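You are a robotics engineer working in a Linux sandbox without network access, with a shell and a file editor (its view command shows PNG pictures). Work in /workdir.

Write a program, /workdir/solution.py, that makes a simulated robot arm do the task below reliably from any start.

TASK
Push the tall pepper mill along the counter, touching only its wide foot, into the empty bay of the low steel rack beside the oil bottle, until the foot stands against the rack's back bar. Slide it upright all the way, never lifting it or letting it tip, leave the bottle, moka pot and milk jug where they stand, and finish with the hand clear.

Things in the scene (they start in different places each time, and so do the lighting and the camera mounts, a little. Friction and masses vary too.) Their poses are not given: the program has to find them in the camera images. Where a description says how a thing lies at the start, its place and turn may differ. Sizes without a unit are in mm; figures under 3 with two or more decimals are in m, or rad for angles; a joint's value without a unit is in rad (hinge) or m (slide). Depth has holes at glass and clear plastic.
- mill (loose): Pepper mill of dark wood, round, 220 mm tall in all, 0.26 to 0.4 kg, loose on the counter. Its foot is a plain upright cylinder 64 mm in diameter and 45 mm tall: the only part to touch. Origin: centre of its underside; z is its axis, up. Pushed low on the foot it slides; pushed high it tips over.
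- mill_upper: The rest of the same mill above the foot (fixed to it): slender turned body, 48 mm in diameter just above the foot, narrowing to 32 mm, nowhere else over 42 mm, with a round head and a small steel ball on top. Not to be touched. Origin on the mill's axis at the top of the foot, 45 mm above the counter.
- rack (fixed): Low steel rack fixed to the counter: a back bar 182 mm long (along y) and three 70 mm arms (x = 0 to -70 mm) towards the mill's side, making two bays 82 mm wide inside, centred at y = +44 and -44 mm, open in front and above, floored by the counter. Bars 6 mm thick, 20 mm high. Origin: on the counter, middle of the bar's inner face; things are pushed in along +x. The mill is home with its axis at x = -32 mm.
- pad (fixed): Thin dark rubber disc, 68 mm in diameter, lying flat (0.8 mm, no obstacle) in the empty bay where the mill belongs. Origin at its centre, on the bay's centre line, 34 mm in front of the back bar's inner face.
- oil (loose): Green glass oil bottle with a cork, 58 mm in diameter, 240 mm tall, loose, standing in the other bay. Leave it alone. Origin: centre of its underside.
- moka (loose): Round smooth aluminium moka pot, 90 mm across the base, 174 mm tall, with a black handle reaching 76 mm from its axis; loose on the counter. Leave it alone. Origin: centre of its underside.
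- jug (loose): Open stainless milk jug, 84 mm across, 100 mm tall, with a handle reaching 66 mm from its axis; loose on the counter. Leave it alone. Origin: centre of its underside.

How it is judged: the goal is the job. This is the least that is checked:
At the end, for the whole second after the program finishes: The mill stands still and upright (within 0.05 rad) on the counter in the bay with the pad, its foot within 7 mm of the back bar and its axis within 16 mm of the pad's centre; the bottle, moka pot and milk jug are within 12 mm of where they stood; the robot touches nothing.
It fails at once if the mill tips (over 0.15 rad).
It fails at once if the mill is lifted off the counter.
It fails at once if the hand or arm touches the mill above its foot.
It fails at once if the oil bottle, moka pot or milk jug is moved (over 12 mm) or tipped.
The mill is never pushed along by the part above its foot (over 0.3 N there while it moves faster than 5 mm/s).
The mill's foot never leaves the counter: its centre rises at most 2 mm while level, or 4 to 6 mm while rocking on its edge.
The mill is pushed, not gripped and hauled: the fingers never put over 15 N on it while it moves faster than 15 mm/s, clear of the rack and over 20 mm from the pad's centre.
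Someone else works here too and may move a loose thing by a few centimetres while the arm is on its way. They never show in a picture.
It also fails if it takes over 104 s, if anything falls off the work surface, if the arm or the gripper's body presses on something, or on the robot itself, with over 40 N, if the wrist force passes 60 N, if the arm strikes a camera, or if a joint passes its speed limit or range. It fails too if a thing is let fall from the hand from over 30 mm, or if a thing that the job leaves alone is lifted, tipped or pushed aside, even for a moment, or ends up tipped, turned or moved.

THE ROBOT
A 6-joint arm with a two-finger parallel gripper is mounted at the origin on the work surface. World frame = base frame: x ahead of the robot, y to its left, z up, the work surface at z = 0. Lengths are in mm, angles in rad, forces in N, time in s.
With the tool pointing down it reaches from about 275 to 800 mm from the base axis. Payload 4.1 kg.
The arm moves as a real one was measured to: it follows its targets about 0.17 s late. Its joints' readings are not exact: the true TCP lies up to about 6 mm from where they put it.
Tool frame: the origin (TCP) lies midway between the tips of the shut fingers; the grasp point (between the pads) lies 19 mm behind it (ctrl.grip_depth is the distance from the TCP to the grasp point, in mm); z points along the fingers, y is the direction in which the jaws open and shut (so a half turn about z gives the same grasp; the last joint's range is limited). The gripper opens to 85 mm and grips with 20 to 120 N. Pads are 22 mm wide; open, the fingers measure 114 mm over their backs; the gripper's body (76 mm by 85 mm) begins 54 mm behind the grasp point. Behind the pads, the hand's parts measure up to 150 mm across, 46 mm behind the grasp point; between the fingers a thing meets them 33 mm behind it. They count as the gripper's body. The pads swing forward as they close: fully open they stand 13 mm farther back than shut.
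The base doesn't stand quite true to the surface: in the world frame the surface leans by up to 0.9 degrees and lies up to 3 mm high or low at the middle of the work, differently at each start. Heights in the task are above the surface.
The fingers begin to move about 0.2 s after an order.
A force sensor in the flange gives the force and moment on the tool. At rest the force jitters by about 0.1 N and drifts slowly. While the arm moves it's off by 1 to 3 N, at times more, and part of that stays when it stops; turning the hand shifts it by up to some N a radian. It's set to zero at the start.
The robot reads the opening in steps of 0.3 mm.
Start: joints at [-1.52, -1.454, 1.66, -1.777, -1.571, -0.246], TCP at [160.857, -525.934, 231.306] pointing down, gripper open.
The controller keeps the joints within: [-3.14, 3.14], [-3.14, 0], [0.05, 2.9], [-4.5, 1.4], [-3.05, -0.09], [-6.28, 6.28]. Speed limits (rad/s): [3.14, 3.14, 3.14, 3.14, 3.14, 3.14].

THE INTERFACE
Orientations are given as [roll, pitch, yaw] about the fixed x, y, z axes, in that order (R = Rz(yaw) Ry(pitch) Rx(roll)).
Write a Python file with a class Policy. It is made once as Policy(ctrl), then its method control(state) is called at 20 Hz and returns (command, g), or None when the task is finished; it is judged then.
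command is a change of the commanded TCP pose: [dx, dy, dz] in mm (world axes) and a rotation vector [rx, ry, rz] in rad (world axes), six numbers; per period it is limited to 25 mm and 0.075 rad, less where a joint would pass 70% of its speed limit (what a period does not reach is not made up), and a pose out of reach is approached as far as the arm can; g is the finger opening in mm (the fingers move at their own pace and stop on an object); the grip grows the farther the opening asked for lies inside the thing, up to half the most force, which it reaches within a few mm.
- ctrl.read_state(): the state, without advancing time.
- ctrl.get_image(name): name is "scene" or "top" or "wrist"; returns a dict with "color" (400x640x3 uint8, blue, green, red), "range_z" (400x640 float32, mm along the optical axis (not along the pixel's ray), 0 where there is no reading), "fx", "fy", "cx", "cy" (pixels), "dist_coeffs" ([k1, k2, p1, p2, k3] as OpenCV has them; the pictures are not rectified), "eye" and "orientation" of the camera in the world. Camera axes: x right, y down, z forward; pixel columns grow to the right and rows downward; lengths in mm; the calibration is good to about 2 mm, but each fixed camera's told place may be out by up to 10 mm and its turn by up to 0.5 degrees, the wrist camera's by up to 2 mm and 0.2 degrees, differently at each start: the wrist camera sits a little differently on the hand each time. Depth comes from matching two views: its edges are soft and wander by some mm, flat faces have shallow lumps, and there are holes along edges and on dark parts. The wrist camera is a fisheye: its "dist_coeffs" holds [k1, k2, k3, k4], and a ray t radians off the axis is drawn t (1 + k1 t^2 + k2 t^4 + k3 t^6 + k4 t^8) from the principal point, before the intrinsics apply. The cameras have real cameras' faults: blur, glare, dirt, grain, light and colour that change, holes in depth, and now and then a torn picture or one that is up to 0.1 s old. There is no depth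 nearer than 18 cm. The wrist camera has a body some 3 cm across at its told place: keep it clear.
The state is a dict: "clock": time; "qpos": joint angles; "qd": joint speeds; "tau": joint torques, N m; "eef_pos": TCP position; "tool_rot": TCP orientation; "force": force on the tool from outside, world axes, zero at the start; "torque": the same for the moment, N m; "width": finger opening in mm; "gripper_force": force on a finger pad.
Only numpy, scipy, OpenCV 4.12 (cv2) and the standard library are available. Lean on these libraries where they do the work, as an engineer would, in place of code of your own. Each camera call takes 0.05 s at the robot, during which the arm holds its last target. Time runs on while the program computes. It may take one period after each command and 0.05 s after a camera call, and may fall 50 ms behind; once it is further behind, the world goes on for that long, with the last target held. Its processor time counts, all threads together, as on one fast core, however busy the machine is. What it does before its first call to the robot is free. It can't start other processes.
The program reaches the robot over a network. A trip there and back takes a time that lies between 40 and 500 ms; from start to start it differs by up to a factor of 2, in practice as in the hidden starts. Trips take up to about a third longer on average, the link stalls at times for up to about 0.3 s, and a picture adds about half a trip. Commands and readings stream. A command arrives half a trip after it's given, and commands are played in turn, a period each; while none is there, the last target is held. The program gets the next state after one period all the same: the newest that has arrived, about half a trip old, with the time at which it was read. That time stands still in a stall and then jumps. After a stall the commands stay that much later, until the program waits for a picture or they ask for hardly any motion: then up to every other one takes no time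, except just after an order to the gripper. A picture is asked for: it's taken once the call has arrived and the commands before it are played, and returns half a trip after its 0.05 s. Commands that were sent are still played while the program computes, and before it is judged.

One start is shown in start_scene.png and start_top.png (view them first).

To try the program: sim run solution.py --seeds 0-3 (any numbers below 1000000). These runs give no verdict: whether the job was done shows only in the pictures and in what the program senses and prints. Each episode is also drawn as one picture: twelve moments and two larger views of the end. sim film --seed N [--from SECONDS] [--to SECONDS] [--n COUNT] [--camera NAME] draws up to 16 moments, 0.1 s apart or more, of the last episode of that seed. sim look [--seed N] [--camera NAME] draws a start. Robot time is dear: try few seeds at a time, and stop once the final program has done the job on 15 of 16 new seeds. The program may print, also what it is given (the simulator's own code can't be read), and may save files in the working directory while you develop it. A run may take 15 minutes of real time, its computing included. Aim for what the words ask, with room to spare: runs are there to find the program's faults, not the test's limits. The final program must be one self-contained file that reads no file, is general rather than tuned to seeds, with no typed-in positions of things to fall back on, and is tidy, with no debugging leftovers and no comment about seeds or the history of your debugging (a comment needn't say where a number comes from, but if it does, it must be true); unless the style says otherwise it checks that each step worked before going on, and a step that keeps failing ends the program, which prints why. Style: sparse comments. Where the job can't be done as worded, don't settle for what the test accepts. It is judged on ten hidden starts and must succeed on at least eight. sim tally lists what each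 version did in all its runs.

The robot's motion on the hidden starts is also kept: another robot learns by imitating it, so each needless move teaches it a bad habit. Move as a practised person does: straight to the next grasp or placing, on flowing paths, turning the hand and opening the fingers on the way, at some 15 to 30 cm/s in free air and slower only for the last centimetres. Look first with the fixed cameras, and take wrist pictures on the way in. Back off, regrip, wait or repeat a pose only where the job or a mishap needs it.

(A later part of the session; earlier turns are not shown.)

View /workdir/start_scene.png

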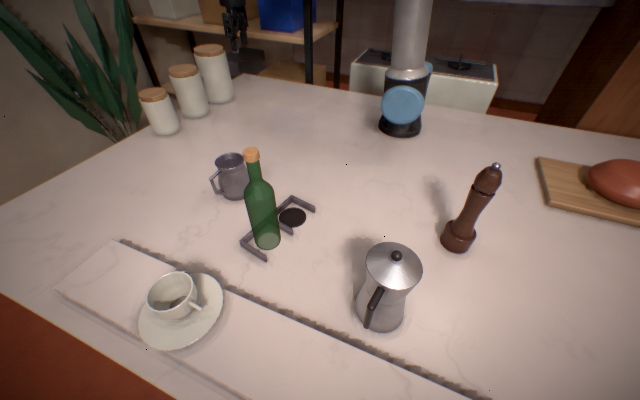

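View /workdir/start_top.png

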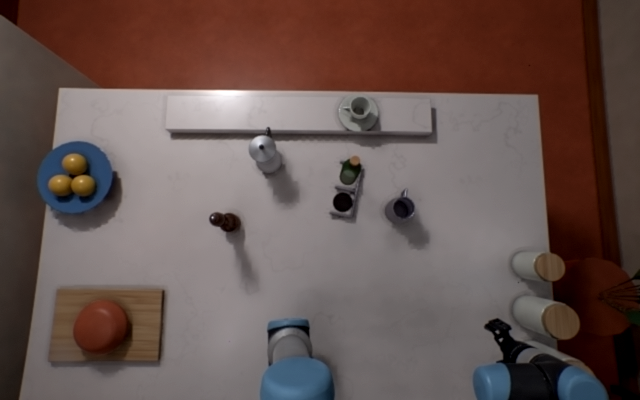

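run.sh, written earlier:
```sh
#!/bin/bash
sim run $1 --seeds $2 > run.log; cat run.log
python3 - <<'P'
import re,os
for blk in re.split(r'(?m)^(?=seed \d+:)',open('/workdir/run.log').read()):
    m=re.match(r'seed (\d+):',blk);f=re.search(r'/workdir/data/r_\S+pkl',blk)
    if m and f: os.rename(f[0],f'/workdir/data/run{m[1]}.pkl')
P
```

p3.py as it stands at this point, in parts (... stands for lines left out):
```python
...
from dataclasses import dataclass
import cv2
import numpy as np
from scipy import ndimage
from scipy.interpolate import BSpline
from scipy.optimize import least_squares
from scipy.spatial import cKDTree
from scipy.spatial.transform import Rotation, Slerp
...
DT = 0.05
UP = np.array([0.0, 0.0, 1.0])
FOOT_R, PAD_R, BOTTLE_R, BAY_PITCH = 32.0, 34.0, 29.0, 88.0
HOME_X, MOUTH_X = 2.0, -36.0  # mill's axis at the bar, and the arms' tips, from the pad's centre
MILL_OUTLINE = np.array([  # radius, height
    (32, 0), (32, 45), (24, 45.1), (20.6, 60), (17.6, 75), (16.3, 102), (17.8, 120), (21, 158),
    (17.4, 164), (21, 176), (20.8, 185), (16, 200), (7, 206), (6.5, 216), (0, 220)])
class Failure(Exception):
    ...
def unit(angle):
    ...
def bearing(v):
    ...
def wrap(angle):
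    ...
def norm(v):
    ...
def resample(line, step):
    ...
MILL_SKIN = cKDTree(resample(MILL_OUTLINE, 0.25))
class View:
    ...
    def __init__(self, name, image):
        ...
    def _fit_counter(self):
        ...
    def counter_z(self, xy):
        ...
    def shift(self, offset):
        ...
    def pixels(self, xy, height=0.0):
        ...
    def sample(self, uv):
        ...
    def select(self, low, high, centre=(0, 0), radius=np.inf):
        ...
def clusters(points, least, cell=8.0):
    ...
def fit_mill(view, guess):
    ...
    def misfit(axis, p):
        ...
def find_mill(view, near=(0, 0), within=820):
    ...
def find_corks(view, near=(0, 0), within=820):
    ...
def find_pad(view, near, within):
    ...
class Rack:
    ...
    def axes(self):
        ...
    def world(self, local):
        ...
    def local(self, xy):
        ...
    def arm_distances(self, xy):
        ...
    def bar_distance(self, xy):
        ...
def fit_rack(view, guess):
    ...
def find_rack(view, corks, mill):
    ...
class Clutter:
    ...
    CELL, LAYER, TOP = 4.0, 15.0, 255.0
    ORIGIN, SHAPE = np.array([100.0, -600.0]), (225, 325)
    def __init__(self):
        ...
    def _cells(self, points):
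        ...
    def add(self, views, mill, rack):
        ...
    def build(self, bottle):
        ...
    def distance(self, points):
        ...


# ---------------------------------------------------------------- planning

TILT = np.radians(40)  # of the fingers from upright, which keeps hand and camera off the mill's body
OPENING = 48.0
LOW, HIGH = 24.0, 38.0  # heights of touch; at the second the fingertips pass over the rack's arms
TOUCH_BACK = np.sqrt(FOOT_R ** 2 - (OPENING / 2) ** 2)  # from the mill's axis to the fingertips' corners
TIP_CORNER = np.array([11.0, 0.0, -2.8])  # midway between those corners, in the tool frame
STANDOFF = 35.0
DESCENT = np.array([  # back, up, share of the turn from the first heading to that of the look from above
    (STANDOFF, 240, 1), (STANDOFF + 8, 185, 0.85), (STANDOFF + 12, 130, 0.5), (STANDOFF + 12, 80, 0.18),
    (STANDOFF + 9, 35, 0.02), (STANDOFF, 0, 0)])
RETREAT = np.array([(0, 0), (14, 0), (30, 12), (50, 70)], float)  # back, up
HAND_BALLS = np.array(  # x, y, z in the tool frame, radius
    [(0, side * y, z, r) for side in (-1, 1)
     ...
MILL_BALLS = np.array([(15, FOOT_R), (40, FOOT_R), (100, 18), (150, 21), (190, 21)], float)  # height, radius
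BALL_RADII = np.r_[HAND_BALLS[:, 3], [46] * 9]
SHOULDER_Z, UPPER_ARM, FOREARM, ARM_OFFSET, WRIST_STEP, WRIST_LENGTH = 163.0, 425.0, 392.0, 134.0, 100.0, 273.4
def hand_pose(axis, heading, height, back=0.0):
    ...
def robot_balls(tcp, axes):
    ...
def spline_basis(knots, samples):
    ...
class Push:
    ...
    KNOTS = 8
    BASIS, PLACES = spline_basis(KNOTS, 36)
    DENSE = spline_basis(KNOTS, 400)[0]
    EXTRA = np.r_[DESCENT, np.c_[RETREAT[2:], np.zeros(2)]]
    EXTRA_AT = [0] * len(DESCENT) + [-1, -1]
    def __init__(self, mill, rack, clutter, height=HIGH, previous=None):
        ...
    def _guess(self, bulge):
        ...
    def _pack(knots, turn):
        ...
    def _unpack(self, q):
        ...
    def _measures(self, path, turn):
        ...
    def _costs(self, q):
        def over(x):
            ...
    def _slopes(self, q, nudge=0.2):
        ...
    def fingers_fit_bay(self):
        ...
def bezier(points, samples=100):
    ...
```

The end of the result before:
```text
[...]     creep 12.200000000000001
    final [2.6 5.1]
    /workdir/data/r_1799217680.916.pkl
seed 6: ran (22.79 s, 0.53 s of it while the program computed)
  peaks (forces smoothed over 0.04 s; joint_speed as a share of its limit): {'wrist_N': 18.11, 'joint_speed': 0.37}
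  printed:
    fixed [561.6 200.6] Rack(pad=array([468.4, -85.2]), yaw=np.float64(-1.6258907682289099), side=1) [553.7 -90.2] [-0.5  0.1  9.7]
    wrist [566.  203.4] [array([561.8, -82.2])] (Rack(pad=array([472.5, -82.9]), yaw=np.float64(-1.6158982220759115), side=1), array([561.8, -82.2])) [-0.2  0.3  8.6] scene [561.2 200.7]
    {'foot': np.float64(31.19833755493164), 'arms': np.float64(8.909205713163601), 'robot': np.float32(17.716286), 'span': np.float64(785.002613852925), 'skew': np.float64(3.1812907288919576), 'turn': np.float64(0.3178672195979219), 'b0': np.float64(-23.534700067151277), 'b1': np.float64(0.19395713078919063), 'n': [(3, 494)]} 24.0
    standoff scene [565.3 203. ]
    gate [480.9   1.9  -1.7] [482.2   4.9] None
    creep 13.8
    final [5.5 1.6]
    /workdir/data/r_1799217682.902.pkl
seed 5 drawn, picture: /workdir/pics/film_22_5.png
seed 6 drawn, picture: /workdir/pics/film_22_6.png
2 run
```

```bash
cd /workdir; cat > show.py <<'E'
import pickle,sys,cv2,numpy as np
np.set_printoptions(precision=1,suppress=True,linewidth=160)
log,pics=pickle.load(open(f'data/run{sys.argv[1]}.pkl','rb'))
T=[]
for tag,n,im,*_ in pics:
    if tag=='start' : continue
    c=im['color'].copy();cv2.putText(c,tag+' '+n,(5,390),0,.7,(0,255,255),2);T.append(c)
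while len(T)%3:T.append(T[0]*0)
cv2.imwrite('m.png',np.vstack([np.hstack(T[i:i+3]) for i in range(0,len(T),3)]))
for k,(tag,s,c) in enumerate(log):
    if k%3==0 and tag not in('fly',): print(tag,round(s['clock'],2),s['eef_pos'],c-s['eef_pos'],s['force'],round(s['width'],1),round(s['gripper_force'],1))
E
python3 show.py 6
```

View /workdir/m.png

View /workdir/pics/film_22_6.png

```text
down 5.55 [588.7 257.3 274.3] [ 0.3  0.4 -3.3] [ 0.4 -4.5 -1.6] 48.0 0.0
down 5.7 [588.7 257.3 274.2] [  1.3   2.1 -15.8] [ 0.2 -4.3 -1.7] 48.0 0.0
down 5.84 [588.9 257.5 272.7] [  3.    5.2 -38.3] [ 0.6 -4.6 -1.3] 48.0 0.0
down 6.0 [589.6 258.7 264.2] [  4.4   7.4 -61.8] [ 0.5 -4.  -1.6] 48.0 0.0
down 6.16 [591.4 261.4 244.3] [  4.3   7.  -74.7] [ 0.9 -4.5 -1.4] 48.0 0.0
down 6.31 [593.5 264.8 215.9] [  3.2   4.6 -79.3] [ 1.  -4.2 -1.6] 48.0 0.0
down 6.46 [595.3 267.5 183.9] [  1.9   2.  -80.2] [ 1.4 -4.6 -1.9] 48.0 0.0
down 6.6 [596.6 269.1 152.9] [  0.4  -1.1 -82. ] [ 1.5 -5.  -1.9] 48.0 0.0
down 6.76 [597.4 269.5 119.4] [ -1.8  -5.3 -75.4] [ 1.8 -3.9 -2.7] 48.0 0.0
down 6.9 [597.4 268.8  88.8] [ -3.3  -7.9 -60.4] [ 1.  -5.3 -1.6] 48.0 0.0
down 7.06 [596.5 266.1  57.3] [ -2.8  -6.3 -34.1] [ 1.  -3.9 -1.3] 48.0 0.0
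push 8.0 [593.7 259.8  22.9] [-0.3 -0.7 -0. ] [ 1.6 -4.4 -1.2] 48.0 0.0
push 8.13 [593.7 259.7  22.9] [-2.3 -4.7 -0. ] [ 1.5 -4.3 -1.2] 48.0 0.0
push 8.31 [593.4 259.2  22.9] [ -6.4 -13.1  -0. ] [ 1.7 -4.1 -1.7] 48.0 0.0
push 8.45 [592.1 256.6  22.8] [ -9.6 -19.5  -0. ] [ 1.2 -3.3 -1.5] 48.0 0.0
push 8.6 [588.8 249.7  22.8] [ -8.8 -17.9  -0. ] [ 0.9 -3.4 -1.6] 48.0 0.0
push 8.76 [584.3 240.4  22.8] [ -6.7 -13.5  -0.1] [ 1.2 -4.4 -1.2] 48.0 0.0
push 8.86 [582.  235.9  22.8] [ -8.  -16.3  -0.1] [ 0.8 -4.6 -1.6] 48.0 0.0
push 9.06 [578.7 229.1  22.8] [-10.3 -20.9  -0.1] [ 1.8 -3.8 -1.7] 48.0 0.0
push 9.21 [575.8 223.1  22.7] [-13.5 -26.9  -0.1] [ 1.7 -4.1 -2.4] 48.0 0.4
push 9.35 [571.4 214.2  22.7] [-15.2 -30.1  -0.1] [ 2.2 -3.4 -2.4] 48.0 0.3
push 9.5 [565.7 202.7  22.7] [-15.4 -30.7  -0.1] [ 1.4 -3.9 -2.1] 48.0 0.3
push 9.65 [559.7 190.8  22.6] [-15.2 -31.   -0.1] [ 2.1 -3.  -2.1] 48.0 0.3
push 9.8 [553.7 178.7  22.6] [-14.8 -31.1  -0.1] [ 1.6 -3.3 -1.4] 48.0 0.3
push 9.96 [547.5 165.8  22.5] [-14.2 -30.6  -0.1] [ 0.8 -3.1 -1.9] 48.0 0.3
push 10.09 [542.6 155.4  22.5] [-14.9 -32.4  -0.2] [ 0.6 -2.7 -0.9] 48.0 0.3
push 10.22 [537.7 144.7  22.4] [-15.7 -34.   -0.2] [ 1.1 -3.8 -1.3] 48.0 0.3
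push 10.39 [531.5 131.1  22.4] [-15.1 -32.6  -0.2] [ 0.5 -3.9 -2.3] 48.0 0.3
push 10.48 [528.1 123.6  22.4] [-17.4 -37.4  -0.2] [ 2.  -2.4 -1.2] 48.0 0.3
push 10.68 [520.9 107.9  22.3] [-15.9 -33.9  -0.2] [ 1.2 -4.1 -1.8] 48.0 0.3
push 10.85 [515.5  96.1  22.2] [-16.1 -34.4  -0.2] [ 2.  -3.6 -0.9] 48.0 0.3
push 11.0 [510.1  84.6  22.2] [-16.3 -35.1  -0.1] [ 2.  -3.2 -0.2] 48.0 0.3
push 11.16 [504.2  71.8  22.1] [-15.1 -33.5  -0.1] [ 2.4 -3.  -0.4] 48.0 0.3
push 11.31 [498.6  59.6  22. ] [-12.1 -28.3  -0. ] [ 1.7 -2.7 -1.7] 48.0 0.4
push 11.44 [493.9  48.9  21.9] [ -8.1 -19.6   0. ] [ 1.1 -2.4 -1. ] 48.0 0.4
in 12.47 [485.8  29.3  22. ] [-0.2 -0.6 -0. ] [ 0.6 -2.4 -1.4] 48.0 0.4
in 12.63 [485.8  29.3  22. ] [-1.6 -4.9 -0. ] [ 0.7 -2.6 -1.3] 48.0 0.4
in 12.79 [485.7  28.7  22. ] [ -3.6 -11.4  -0.1] [ 0.7 -2.6 -1.4] 48.0 0.4
in 12.94 [484.7  25.5  21.9] [ -4.4 -15.5  -0.1] [ 1.7 -1.8 -1.5] 48.0 0.4
in 13.1 [482.7  19.1  21.9] [ -4.  -16.5  -0.1] [ 0.8 -3.2 -1.3] 48.0 0.3
in 13.25 [481.1  12.9  21.9] [ -3.5 -17.6  -0.1] [ 1.1 -2.7 -1.7] 48.0 0.4
in 13.4 [479.5   5.9  21.8] [ -2.9 -18.   -0.1] [ 1.2 -2.2 -2.2] 48.0 0.4
in 13.53 [478.3  -0.6  21.8] [ -2.5 -19.   -0.1] [ 0.9 -2.3 -1.4] 48.0 0.4
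in 13.67 [477.3  -7.2  21.8] [ -2.1 -19.9  -0.1] [ 0.9 -2.3 -0.8] 48.0 0.4
in 13.84 [476.3 -15.9  21.7] [ -1.5 -18.7  -0.1] [ 1.2 -2.2 -0.6] 48.0 0.4
in 13.99 [475.6 -23.4  21.7] [ -1.3 -18.7  -0.1] [ 0.7 -1.2 -1.3] 48.0 0.4
in 14.13 [475.1 -30.5  21.7] [ -1.1 -17.6  -0.1] [ 0.4 -1.9 -0.9] 48.0 0.4
in 14.28 [474.7 -37.5  21.6] [ -0.7 -12.   -0.1] [ 0.7 -2.3 -1.2] 48.0 0.4
in 14.45 [474.3 -45.3  21.6] [-0.3 -4.2 -0.1] [ 0.1 -1.3 -1.1] 48.0 0.4
in 14.57 [474.1 -48.2  21.6] [-0.1 -1.4 -0. ] [ 0.6 -2.3 -0.7] 48.0 0.4
creep 14.59 [474.1 -48.5  21.6] [-0.1 -1.7 -0. ] [ 0.6 -1.8 -0.6] 48.0 0.4
creep 14.89 [474.  -49.5  21.6] [-0.1 -1.2 -0. ] [ 0.5 -2.1 -0.3] 48.0 0.4
creep 15.04 [474.  -49.6  21.6] [-0.1 -1.8 -0. ] [ 0.6 -2.  -0.4] 48.0 0.4
creep 15.2 [474.  -50.   21.6] [-0.1 -2.  -0. ] [ 1.2 -1.7 -0.2] 48.0 0.4
creep 15.35 [474.  -50.5  21.6] [-0.1 -2.  -0. ] [ 1.  -2.2 -0.2] 48.0 0.4
creep 15.47 [473.9 -51.   21.6] [-0.1 -2.1 -0. ] [ 1.1 -1.8 -0.5] 48.0 0.4
creep 15.6 [473.9 -51.5  21.6] [-0.1 -2.2 -0. ] [ 1.  -1.8 -1. ] 48.0 0.4
creep 15.8 [473.9 -52.3  21.6] [-0.1 -2.  -0. ] [ 1.5 -1.4 -1.1] 48.0 0.4
creep 15.95 [473.9 -52.9  21.6] [-0.1 -2.  -0. ] [ 1.1 -1.7 -1.3] 48.0 0.4
creep 16.08 [473.8 -53.5  21.6] [-0.1 -2.1 -0. ] [ 1.1 -1.8 -1. ] 48.0 0.4
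creep 16.25 [473.8 -54.1  21.6] [-0.1 -2.  -0. ] [ 0.9 -1.9 -0.7] 48.0 0.4
creep 16.4 [473.8 -54.7  21.6] [-0.1 -2.  -0. ] [ 1.  -2.1 -0.7] 48.0 0.4
creep 16.55 [473.8 -55.3  21.6] [-0.1 -2.  -0. ] [ 1.2 -1.9 -0.8] 48.0 0.4
creep 16.68 [473.7 -55.8  21.6] [-0.1 -2.1 -0. ] [ 1.2 -1.7 -1.1] 48.0 0.4
creep 16.85 [473.7 -56.5  21.6] [-0.1 -2.  -0. ] [ 1.3 -2.4 -0.9] 48.0 0.4
creep 16.98 [473.7 -57.1  21.6] [-0.1 -2.1 -0. ] [ 1.3 -2.1 -1.5] 48.0 0.4
creep 17.05 [473.7 -57.3  21.6] [-0.2 -2.4 -0. ] [ 1.2 -2.2 -1.2] 48.0 0.4
creep 17.27 [473.6 -58.2  21.6] [-0.1 -2.1 -0. ] [ 1.  -1.6 -1.2] 48.0 0.4
creep 17.45 [473.6 -58.9  21.6] [-0.1 -2.  -0. ] [ 0.9 -1.6 -1.3] 48.0 0.4
creep 17.6 [473.6 -59.5  21.6] [-0.1 -2.  -0. ] [ 0.6 -1.8 -1.7] 48.0 0.4
creep 17.73 [473.5 -60.   21.6] [-0.1 -2.1 -0. ] [ 0.9 -1.7 -1.8] 48.0 0.4
creep 17.88 [473.5 -60.7  21.6] [-0.1 -2.1 -0. ] [ 1.3 -1.6 -1.5] 48.0 0.4
creep 18.02 [473.5 -61.2  21.6] [-0.1 -2.2 -0. ] [ 0.7  0.1 -1.4] 48.0 1.0
creep 18.2 [473.5 -61.6  21.5] [-0.2 -1.9  0. ] [ 0.7  4.2 -0.1] 48.0 2.4
creep 18.32 [473.5 -61.9  21.5] [-0.2 -1.6  0.1] [-0.  7.  1.] 48.0 3.5
creep 18.48 [473.5 -62.3  21.4] [-0.2 -1.2  0.1] [-0.4 11.9  2.7] 48.0 5.6
end 19.18 [473.5 -62.5  21.4] [-0.2 -1.   0.1] [-1.1 14.8  4.1] 48.0 6.8
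end 19.33 [473.5 -62.5  21.4] [-0.2 -1.   0.1] [-0.9 14.9  3.9] 48.0 6.8
back 19.47 [473.4 -63.2  21.6] [0.1 2.7 0.1] [ 0.4 -3.  -1.7] 52.7 0.0
back 19.62 [473.3 -63.4  21.6] [ 0.6 15.1  4.3] [ 0.8 -2.8 -1.7] 53.0 0.0
back 19.76 [473.4 -61.9  21.6] [ 1.2 28.9 19. ] [ 0.9 -3.8 -0.9] 53.0 0.0
back 19.93 [473.7 -52.5  24.5] [ 1.4 31.2 35.3] [ 0.6 -2.4 -2.6] 53.0 0.0
back 20.07 [474.4 -39.7  34.1] [ 1.1 27.3 44.7] [ 0.7 -2.5 -2.4] 53.0 0.0
back 20.15 [474.7 -33.2  41.8] [ 0.9 24.9 47.3] [ 1.1 -1.8 -1.4] 53.0 0.0
back 20.38 [475.6 -17.3  68.5] [ 0.1 10.1 23.3] [ 0.6 -2.1 -1.3] 53.0 0.0
back 20.5 [475.6 -13.3  77. ] [ 0.1  6.1 14.8] [ 0.  -3.5 -1.7] 53.0 0.0
```

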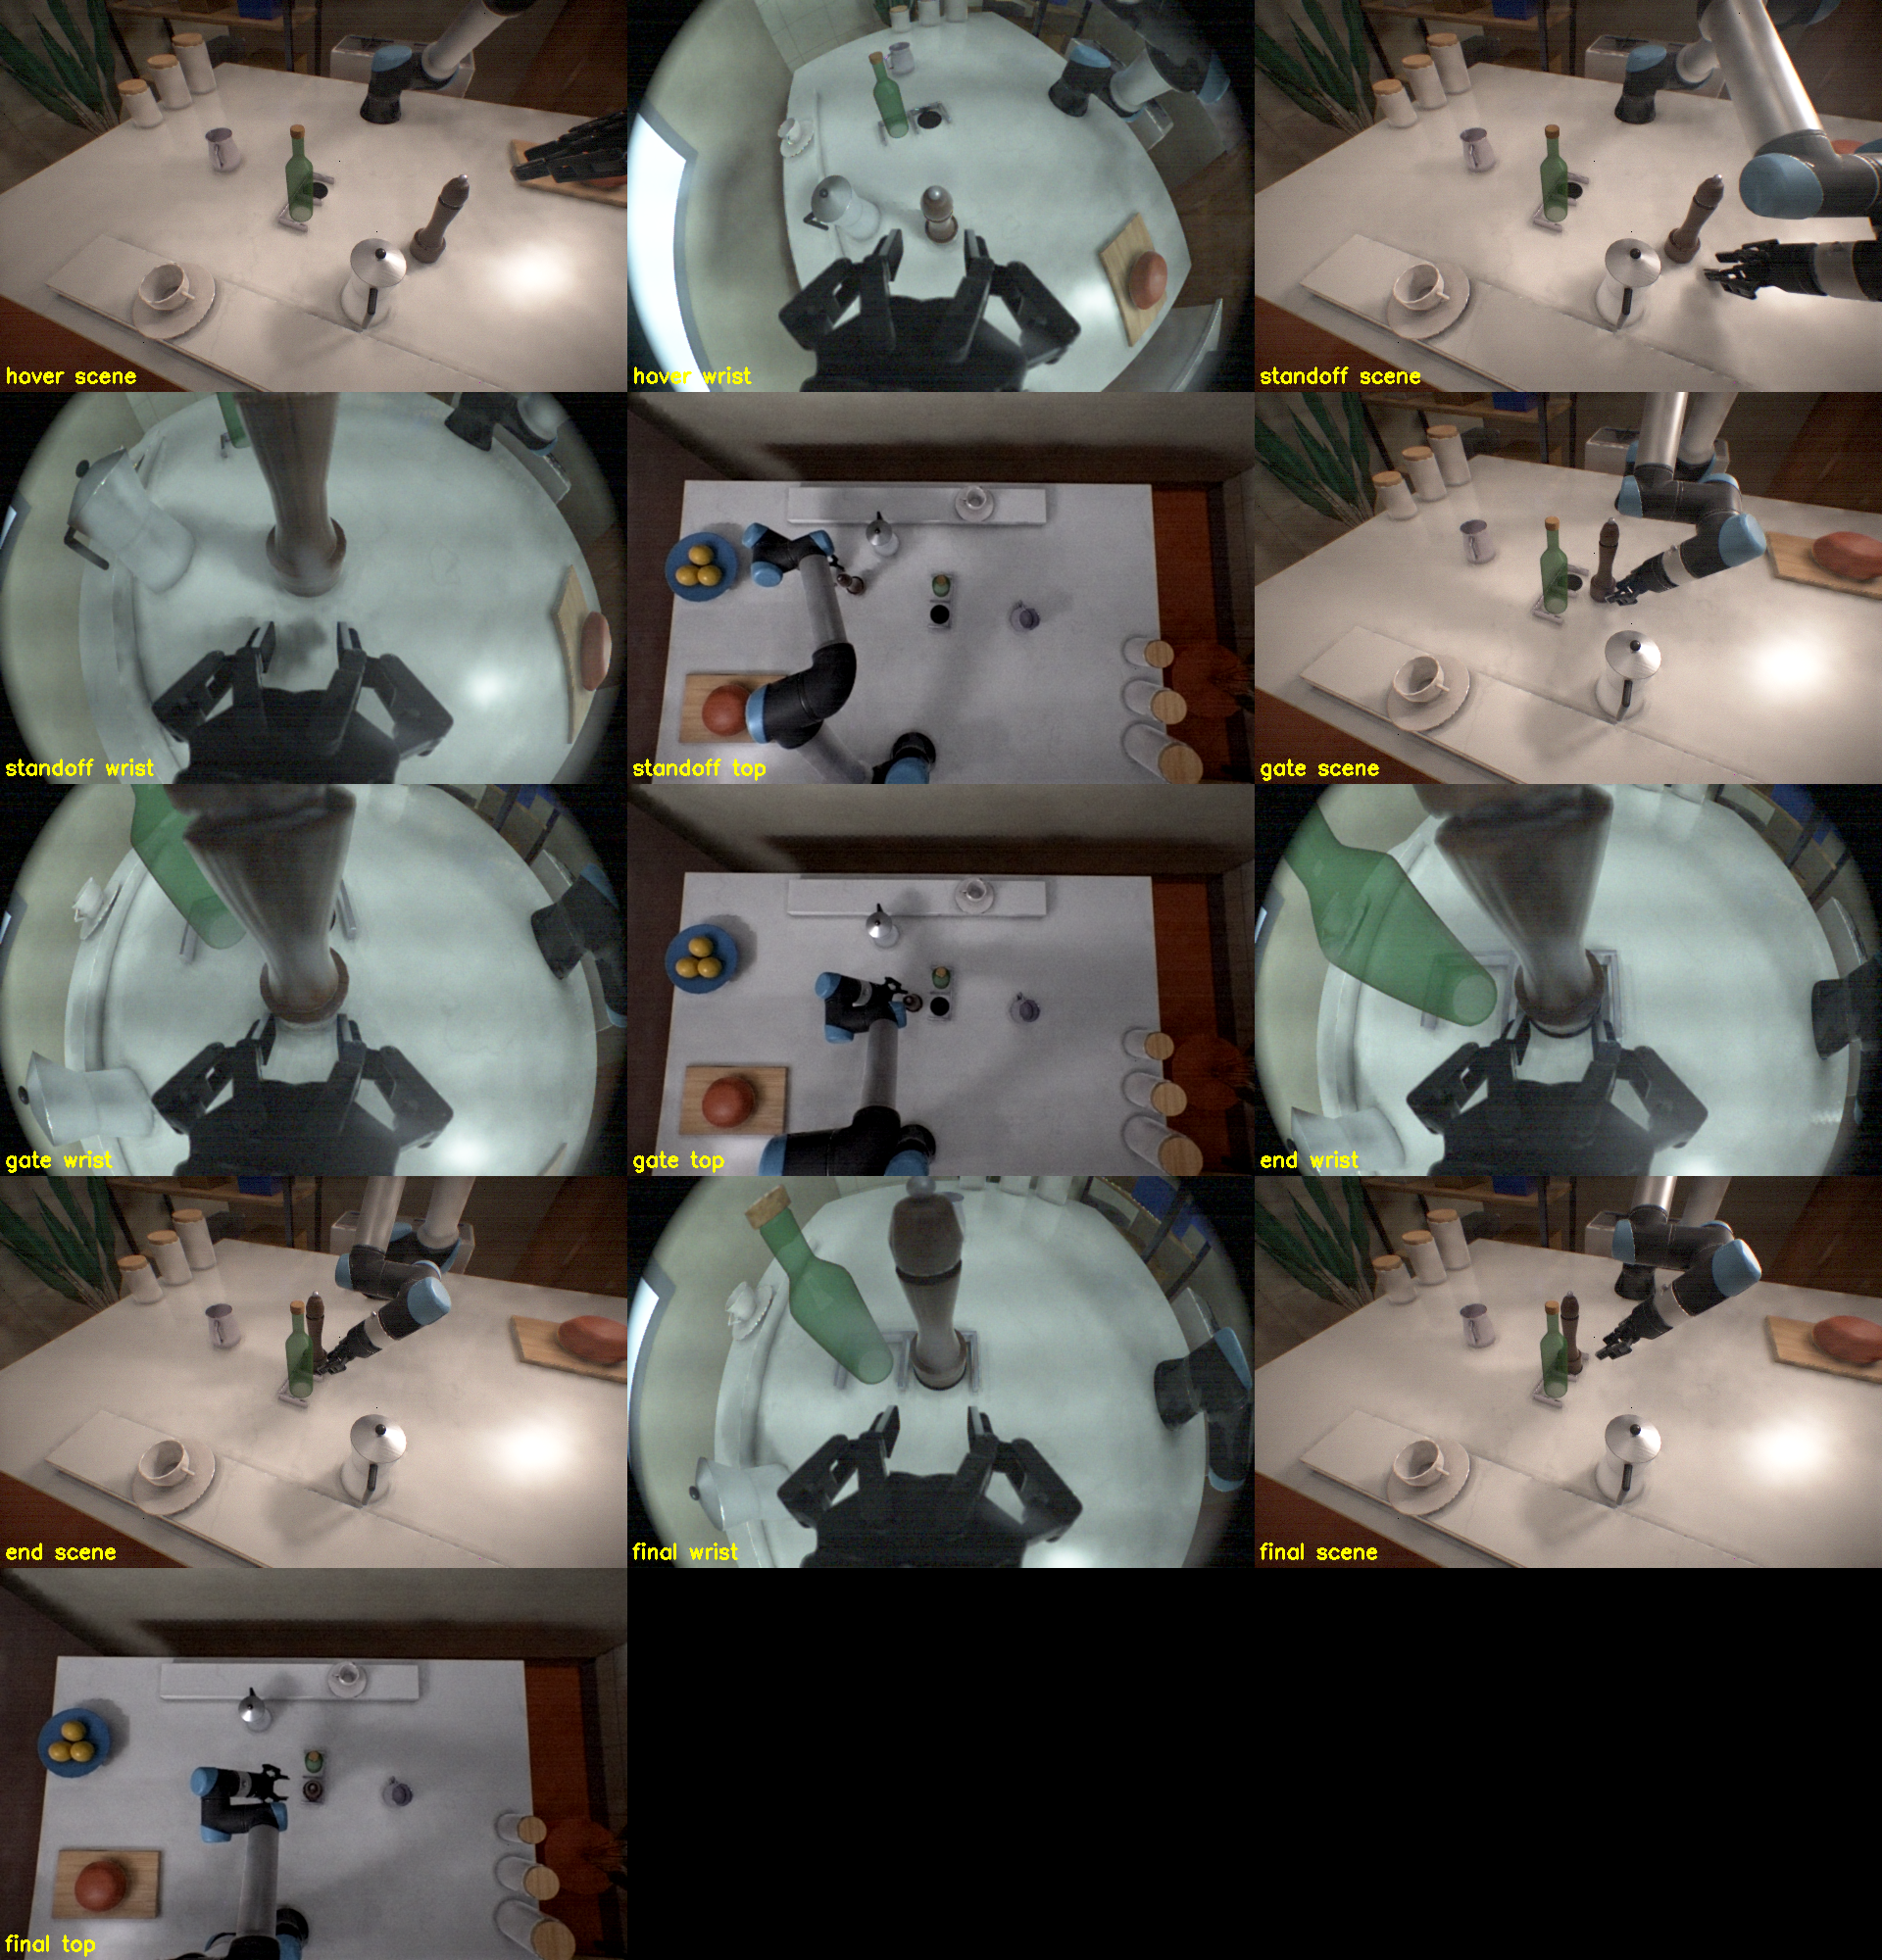

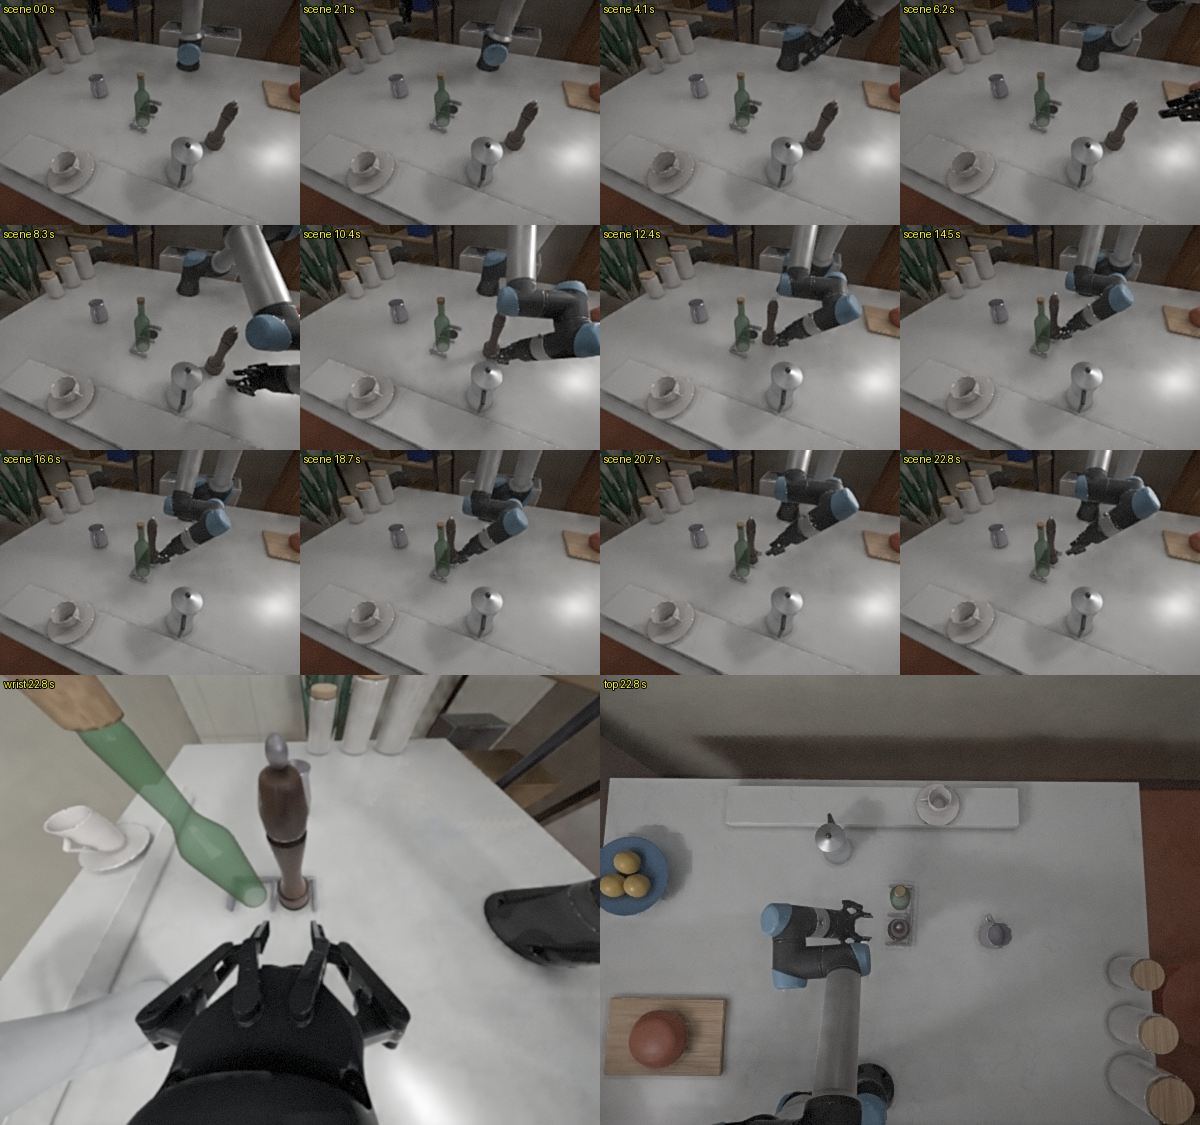

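```bash
cd /workdir; cat > sil.py <<'E'

def outline_contrast(view, axes):
    """How much darker than its surroundings the outline of a mill at each of these places is."""
    heights = np.arange(66.0, 152, 7)
    radii, below, above = (np.interp(heights + d, MILL_OUTLINE[:, 1], MILL_OUTLINE[:, 0]) for d in (0, -4, 4))
    to_eye = view.eye[:2] - axes
    drop = view.eye[2] - view.counter_z(axes)[:, None] - heights
    graze = np.arccos(np.clip((radii + (above - below) / 8 * drop) / norm(to_eye)[:, None], -1, 1))
    rim = np.radians([60, 75, 90, 105, 120])
    base = np.radians([6, 18, 30])
    angles = np.c_[graze, np.tile(np.r_[rim, base], (len(axes), 1))]
    radii = np.r_[radii, np.full(len(rim) + len(base), FOOT_R)]
    heights = np.r_[heights, np.full(len(rim), 45.0), np.zeros(len(base))]
    spokes = unit(bearing(to_eye)[:, None, None] + angles[..., None] * [-1, 1])
    inner, outer = (view.sample(view.pixels(axes[:, None, None] + spokes * (radii[:, None, None] + d), heights[:, None]))
                    for d in (-1.5, 1.5))
    return np.clip(outer - inner, -0.1, 0.35).mean((1, 2))


def sight_mill(view, near, within):
    """The mill's axis from its outline in a wrist picture too close for depth, or None."""
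    for reach, step in ((within, 2.5), (3.0, 0.5)):
        span = np.arange(-reach, reach + 0.01, step)
        axes = near + np.stack(np.meshgrid(span, span), -1).reshape(-1, 2)
        axes = axes[norm(axes - view.eye[:2]) > 38]
        contrast = outline_contrast(view, axes)
        near = axes[contrast.argmax()]
    sight_mill.dbg = contrast.max()
    return near if contrast.max() > 0.1 else None
E
cat p3.py sil.py > p4.py
cat > an.py <<'E'
from p4 import *
import pickle,sys,time
np.set_printoptions(precision=1,suppress=True,linewidth=170)
T=[]
for s in sys.argv[1:]:
    log,pics=pickle.load(open(f'data/run{s}.pkl','rb'))
    P={(t,n):(View(n,im),tcp,R,im) for t,n,im,tcp,R in pics}
    top=P['start','top'][0];m0=find_mill(top);c0=find_corks(top);r0=(find_rack(top,c0,m0) or find_rack(P['start','scene'][0],c0,m0))
    w=P['hover','wrist'][0];mw=find_mill(w,m0,100);rw,cw=find_rack(w,find_corks(w,r0[1],60) or [r0[1]],mw)
    print('seed',s,'hover mill',mw,'sil',sight_mill(w,mw,8),'pad',rw.pad,'yaw',np.degrees(rw.yaw).round(1),'m-p wrist-top',(mw-rw.pad)-(m0-r0[0].pad))
    for tag in('standoff','gate','end','final'):
        if (tag,'wrist') not in P: continue
        v,tcp,R,im=P[tag,'wrist'];h=bearing(R[:,2]);exp=(tcp+R@TIP_CORNER)[:2]+unit(h)*(TOUCH_BACK+{'standoff':35,'final':50}.get(tag,0))
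        t=time.process_time();m=sight_mill(v,exp,45);t=time.process_time()-t
        if m is None: print(tag,'none',sight_mill.dbg);continue
        A=np.array([unit(h),unit(h+np.pi/2)])
        o=f'  {tag}: mill-exp {A@(m-exp)} c={sight_mill.dbg:.2f} cam dist {norm(m-v.eye[:2]):.1f} dz(plane-hoverplane) {v.counter_z(m)-w.counter_z(m):.1f} rack-local {rw.local(m)} t={t:.2f}'
        if tag=='final':
            low=v.select(6,24,rw.pad,160)[:,:2];low=low[(norm(low-m)>37)&(rw.bar_distance(low)<14)]
            f=least_squares(lambda q:Rack(rw.pad+q[:2],rw.yaw+q[2]/100,rw.side).bar_distance(low),np.zeros(3),loss='cauchy',f_scale=3.)
            r=Rack(rw.pad+f.x[:2],rw.yaw+f.x[2]/100,rw.side);md=fit_mill(v,m)
            o+=f' | refit {rw.local(r.pad)} {f.x[2]*.57:.1f} n{len(low)} TRUE {r.local(m)} depth {None if md is None else r.local(md)}'
        if tag=='gate':
            for n in('top','scene'):
                f=P[tag,n][0];f0=P['start',n][0];pad=find_pad(f0,rw.pad,35);mm=find_mill(f,m,60)
                if pad and mm is not None:o+=f' | {n} {rw.axes()@(mm-pad[0])}'
        print(o)
        c=im['color'].copy()
        for z,r in((0,32),(45,32),(100,16.3),(158,21)):
            cv2.polylines(c,[np.rint(v.pixels(m+r*unit(np.linspace(0,6.3,40)),z)).astype(np.int32)],0,(0,255,255),1)
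        for z in(20,):
            for a,b in(((37,-44),(37,132)),((-36,-44),(37,-44)),((-36,44),(37,44)),((-36,132),(37,132))):
                cv2.polylines(c,[np.rint(v.pixels(rw.world(np.linspace(a,b,10)*[1,rw.side]),z)).astype(np.int32)],0,(0,0,255),1)
        T.append(c[:330,90:550])
while len(T)%4:T.append(T[0]*0)
cv2.imwrite('m.png',np.vstack([np.hstack(T[i:i+4]) for i in range(0,len(T),4)]))
E
OMP_NUM_THREADS=1 python3 an.py 5 6
```

View /workdir/m.png

```text
seed 5 hover mill [463.7 235.2] sil [465.2 231.7] pad [ 509.8 -153.7] yaw -94.8 m-p wrist-top [-3.6 -1.8]
  standoff: mill-exp [0.6 0.3] c=0.31 cam dist 91.7 dz(plane-hoverplane) -0.1 rack-local [-383.3  -77.6] t=0.16
  gate: mill-exp [ 6.  -0.5] c=0.25 cam dist 62.5 dz(plane-hoverplane) 0.6 rack-local [-79.5  -2.7] t=0.06 | top [-85.6   0. ] | scene [-89.   -3.5]
  end: mill-exp [ 0.7 -2. ] c=0.26 cam dist 57.4 dz(plane-hoverplane) 1.1 rack-local [ 7.9 -1.9] t=0.06
  final: mill-exp [ 8.1 -0.4] c=0.23 cam dist 113.6 dz(plane-hoverplane) 1.1 rack-local [10.1 -0.3] t=0.15 | refit [ 0.2 -1. ] 0.4 n1078 TRUE [9.8 0.5] depth [4.8 0.4]
seed 6 hover mill [566.  203.4] sil [568.5 194.9] pad [472.5 -82.9] yaw -92.6 m-p wrist-top [0.3 0.5]
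  standoff: mill-exp [0.4 0.2] c=0.29 cam dist 91.5 dz(plane-hoverplane) 0.1 rack-local [-289.7   80.5] t=0.09
  gate: mill-exp [3.3 1.6] c=0.24 cam dist 60.3 dz(plane-hoverplane) 0.5 rack-local [-81.6   5.8] t=0.05 | top [-88.5   5.3] | scene [-90.8   5.7]
  end: mill-exp [ 1.5 -0.4] c=0.22 cam dist 58.6 dz(plane-hoverplane) 0.8 rack-local [ 9.9 -0.5] t=0.05
  final: mill-exp [10.5  0.9] c=0.21 cam dist 115.7 dz(plane-hoverplane) 0.8 rack-local [12.5  1. ] t=0.06 | refit [-1.6 -1. ] 0.3 n1073 TRUE [14.1  1.9] depth [4.5 0.6]
```

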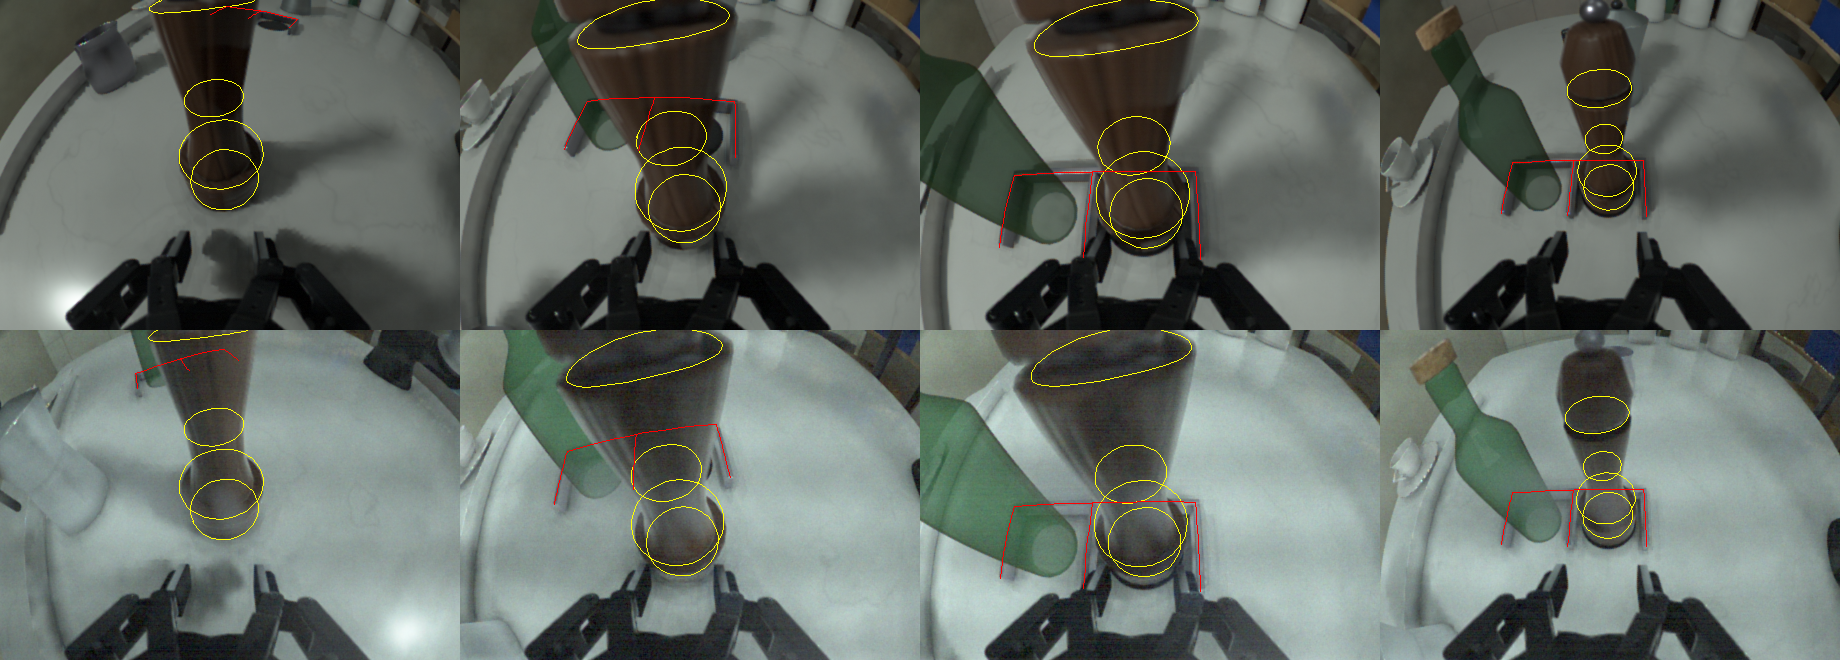

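```bash
cd /workdir; sed -i 's/^TOUCH_BACK = .*/TOUCH_BACK = 18.0  # from the mill'"'"'s axis to the fingertips'"'"' upper corners, when cradled/' p3.py p4.py; cat p3.py e1.py > x1.py; for s in 2 10 15-17; do ./run.sh x1.py $s | sed 's/np.float[0-9]*//g'; done; OMP_NUM_THREADS=1 python3 an.py 2 10 15 16 17
```

```text
seed 2: ran (8.56 s, 0.62 s of it while the program computed)
  peaks (forces smoothed over 0.04 s; joint_speed as a share of its limit): {'wrist_N': 0.75, 'joint_speed': 0.6}; upsets: ['mill was moved 19 mm at 5.8 s']
  printed:
    fixed [466.7  70.8] Rack(pad=array([ 615.8, -105.7]), yaw=(4.580629133576045), side=-1) [525.7 -93.3] [ 0.2  0.8 -1.7]
    wrist [458.6  69.1] [array([519. , -88.8])] (Rack(pad=array([ 608.9, -105.5]), yaw=(4.539014716898227), side=-1), array([519. , -88.8])) [ 0.5  0.7 -1.3] scene [467.   71.5]
    {'foot': (34.061790466308594), 'arms': (8.152731761216621), 'robot': (8.354179), 'span': (485.4203090942693), 'skew': (22.54400057641209), 'turn': (-5.704840180269995e-60), 'b0': (75.12433771792334), 'b1': (19.935592209968114), 'n': [(5, 1630)]} 38.0
    standoff scene [476.4  62.3]
    MOVED
    /workdir/data/r_1799217819.382.pkl
seed 2 drawn, picture: /workdir/pics/film_23_2.png
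1 run
seed 10: ran (24.66 s, 0.54 s of it while the program computed)
  peaks (forces smoothed over 0.04 s; joint_speed as a share of its limit): {'wrist_N': 11.71, 'joint_speed': 0.33}
  printed:
    fixed [606.2 101.4] Rack(pad=array([ 694.8, -168.8]), yaw=(4.558804929584758), side=-1) [ 606.9 -156.9] [-0.5  0.7  5.5]
    wrist [607.3  98.7] [array([ 611.5, -154.9])] (Rack(pad=array([ 698.6, -171.8]), yaw=(4.574454633643207), side=-1), array([ 611.5, -154.9])) [-0.1  0.4  5.1] scene [606.1 101.7]
    {'foot': (28.804046630859375), 'arms': (8.128952476731364), 'robot': (3.5067444), 'span': (715.3375584634862), 'skew': (22.025635939599944), 'turn': (0.0), 'b0': (20.735796202413045), 'b1': (-16.228960416983714), 'n': [(7, 1863)]} 38.0
    standoff scene [609.9  98.6]
    gate [686.  -83.9   5.6] [690.2 -84.3] (array([ 697.3, -171.9]), (0.9791666666666666))
    creep 10.8
    final [3.8 3.4]
    /workdir/data/r_1799217873.703.pkl
seed 10 drawn, picture: /workdir/pics/film_24_10.png
1 run
seed 15: ran (24.97 s, 0.74 s of it while the program computed)
  peaks (forces smoothed over 0.04 s; joint_speed as a share of its limit): {'wrist_N': 17.17, 'joint_speed': 0.3}
  printed:
    fixed [648.6  49.9] Rack(pad=array([ 403.2, -189.6]), yaw=(-1.729724554821005), side=1) [ 487.9 -205.5] [-0.   0.9 -4.2]
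    wrist [650.   41.6] [array([ 493.7, -207.4])] (Rack(pad=array([ 406.9, -193.4]), yaw=(-1.7521437987166903), side=1), array([ 493.7, -207.4])) [ 0.6  0.8 -3.2] scene [648.5  49.8]
    {'foot': (29.583606719970703), 'arms': (8.842697182586058), 'robot': (14.4964695), 'span': (792.0374102174932), 'skew': (14.285873542457894), 'turn': (44.69722706694918), 'b0': (-43.70038553219158), 'b1': (-0.10548240885501554), 'n': [(3, 794)]} 24.0
    standoff scene None
    gate [ 433.9 -111.3   -2.1] [ 435.2 -107.5] None
    creep 11.0
    final [-0.8 -0.2]
    /workdir/data/r_1799217925.370.pkl
seed 16: ran (24.06 s, 0.74 s of it while the program computed)
  peaks (forces smoothed over 0.04 s; joint_speed as a share of its limit): {'wrist_N': 19.09, 'joint_speed': 0.31}; upsets: ['mill was moved 20 mm at 4.8 s']
  printed:
    fixed [566.3  88.8] Rack(pad=array([ 613.5, -108.8]), yaw=(4.6420342047055625), side=-1) [ 526.1 -100.6] [-0.1 -0.4 -1.2]
    wrist [596.3  92.2] [array([535.6, -87.2])] (Rack(pad=array([623. , -99.3]), yaw=(4.64903985462374), side=-1), array([535.6, -87.2])) [ 0.2 -0.2  5.9] scene [566.4  88.7]
    {'foot': (12.52444076538086), 'arms': (8.50393415375867), 'robot': (8.665325), 'span': (657.4244917831364), 'skew': (22.139212459985746), 'turn': (6.500918045592161e-188), 'b0': (5.147168124093421), 'b1': (14.027980858226824), 'n': [(14, 1369)]} 38.0
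    standoff scene [595.5  94.2]
    gate [608.2 -12.9   5.4] [606.9  -7.6] (array([ 623. , -100.7]), (0.7291666666666666))
    creep 13.0
    final [ 1.1 -0.3]
    /workdir/data/r_1799217928.229.pkl
seed 17: ran (22.88 s, 0.6 s of it while the program computed)
  peaks (forces smoothed over 0.04 s; joint_speed as a share of its limit): {'wrist_N': 14.05, 'joint_speed': 0.36}
  printed:
    fixed [655.7 154. ] Rack(pad=array([ 514.5, -245.7]), yaw=(-1.6661626371412277), side=1) [ 599.1 -250.3] [ 0.1  0.8 -0.6]
    wrist [667.3 143.7] [array([ 613.7, -253.5])] (Rack(pad=array([ 525. , -255.7]), yaw=(-1.6200168208291739), side=1), array([ 613.7, -253.5])) [0.5 0.7 1.5] scene [655.5 154.2]
    {'foot': (24.523822784423828), 'arms': (8.964071069360763), 'robot': (16.345837), 'span': (785.2047420668375), 'skew': (16.150890338732122), 'turn': (17.4156774194246), 'b0': (-25.69243898020684), 'b1': (0.3099583895900796), 'n': [(5, 918)]} 24.0
    standoff scene [666.1 144.3]
    gate [ 530.2 -170.8   -1.7] [ 529.2 -171.8] None
    creep 8.8
    final [ 4.7 -0.5]
    /workdir/data/r_1799217926.116.pkl
seed 15 drawn, picture: /workdir/pics/film_27_15.png
seed 16 drawn, picture: /workdir/pics/film_27_16.png
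seed 17 drawn, picture: /workdir/pics/film_27_17.png
3 run
seed 2 hover mill [458.6  69.1] sil [465.1  62.1] pad [ 608.9 -105.5] yaw 260.1 m-p wrist-top [-1.2 -1.8]
  standoff: mill-exp [21.  -1.3] c=0.31 cam dist 108.4 dz(plane-hoverplane) -0.9 rack-local [-139.4 -158.3] t=0.05
seed 10 hover mill [607.3  98.7] sil [613.3  92.2] pad [ 698.6 -171.8] yaw 262.1 m-p wrist-top [-2.7  0.2]
  standoff: mill-exp [4.3 1.1] c=0.24 cam dist 92.3 dz(plane-hoverplane) 0.0 rack-local [-251.6 -125.1] t=0.05
  gate: mill-exp [6.4 2.3] c=0.27 cam dist 60.3 dz(plane-hoverplane) 0.1 rack-local [-84.3 -17.9] t=0.04 | top [-85.5 -19.1] | scene [-85.8 -21.7]
  end: mill-exp [4.2 2.5] c=0.26 cam dist 59.2 dz(plane-hoverplane) 0.6 rack-local [9.5 2.8] t=0.04
  final: mill-exp [6.3 1.7] c=0.21 cam dist 109.0 dz(plane-hoverplane) 0.6 rack-local [ 8.6 -0.1] t=0.04 | refit [-0.3  0. ] -0.3 n1075 TRUE [ 8.9 -0.1] depth [4.4 1.4]
seed 15 hover mill [650.   41.6] sil [649.   37.1] pad [ 406.9 -193.4] yaw -100.4 m-p wrist-top [-2.3 -4.5]
  standoff: mill-exp [-1.4 -0.2] c=0.30 cam dist 86.4 dz(plane-hoverplane) -0.0 rack-local [-276.2  197.6] t=0.05
  gate: mill-exp [6.9 3.2] c=0.27 cam dist 61.0 dz(plane-hoverplane) 0.9 rack-local [-78.1  12.1] t=0.04 | top [-84.2  13. ] | scene [-86.4  14.5]
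  end: mill-exp [4.2 2.3] c=0.27 cam dist 58.6 dz(plane-hoverplane) 1.4 rack-local [10.2  2.2] t=0.04
  final: mill-exp [9.1 3.2] c=0.26 cam dist 111.9 dz(plane-hoverplane) 1.4 rack-local [11.1  3.2] t=0.05 | refit [-0.4 -0.7] 0.6 n1087 TRUE [11.5  3.8] depth [5.1 2.2]
seed 16 hover mill [596.3  92.2] sil [598.3  88.7] pad [623.  -99.3] yaw 266.4 m-p wrist-top [20.4 -6.2]
  standoff: mill-exp [3.  0.4] c=0.29 cam dist 90.9 dz(plane-hoverplane) -1.3 rack-local [-186.5  -38.1] t=0.05
  gate: mill-exp [0.3 1.1] c=0.20 cam dist 54.1 dz(plane-hoverplane) -1.1 rack-local [-85.9 -19.3] t=0.04 | top [-91.6 -19.1] | scene [-89.1 -20.9]
  end: mill-exp [2.4 2.1] c=0.22 cam dist 57.4 dz(plane-hoverplane) -0.9 rack-local [9.9 2.7] t=0.04
  final: mill-exp [ 0.9 -0.7] c=0.23 cam dist 103.2 dz(plane-hoverplane) -0.5 rack-local [ 3.  -0.4] t=0.04 | refit [-1.   0.8] -0.1 n943 TRUE [ 4.1 -1.3] depth [ 4.5 -0.1]
seed 17 hover mill [667.3 143.7] sil [664.8 136.7] pad [ 525.  -255.7] yaw -92.8 m-p wrist-top [ 1.1 -0.3]
  standoff: mill-exp [0. 0.] c=0.32 cam dist 87.9 dz(plane-hoverplane) 0.5 rack-local [-405.9  122.4] t=0.04
  gate: mill-exp [8.5 0.7] c=0.20 cam dist 62.2 dz(plane-hoverplane) 0.7 rack-local [-76.6   1.4] t=0.03 | top [-82.3  -0.8] | scene [-85.1  -1.4]
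  end: mill-exp [ 7.  -0.2] c=0.19 cam dist 60.9 dz(plane-hoverplane) 1.1 rack-local [10.3 -0.2] t=0.03
  final: mill-exp [-2.6  1.9] c=0.20 cam dist 100.2 dz(plane-hoverplane) 1.0 rack-local [-0.6  1.9] t=0.04 | refit [-1.5  0.5] 0.1 n1085 TRUE [0.9 1.4] depth [ 4.6 -0.6]
```

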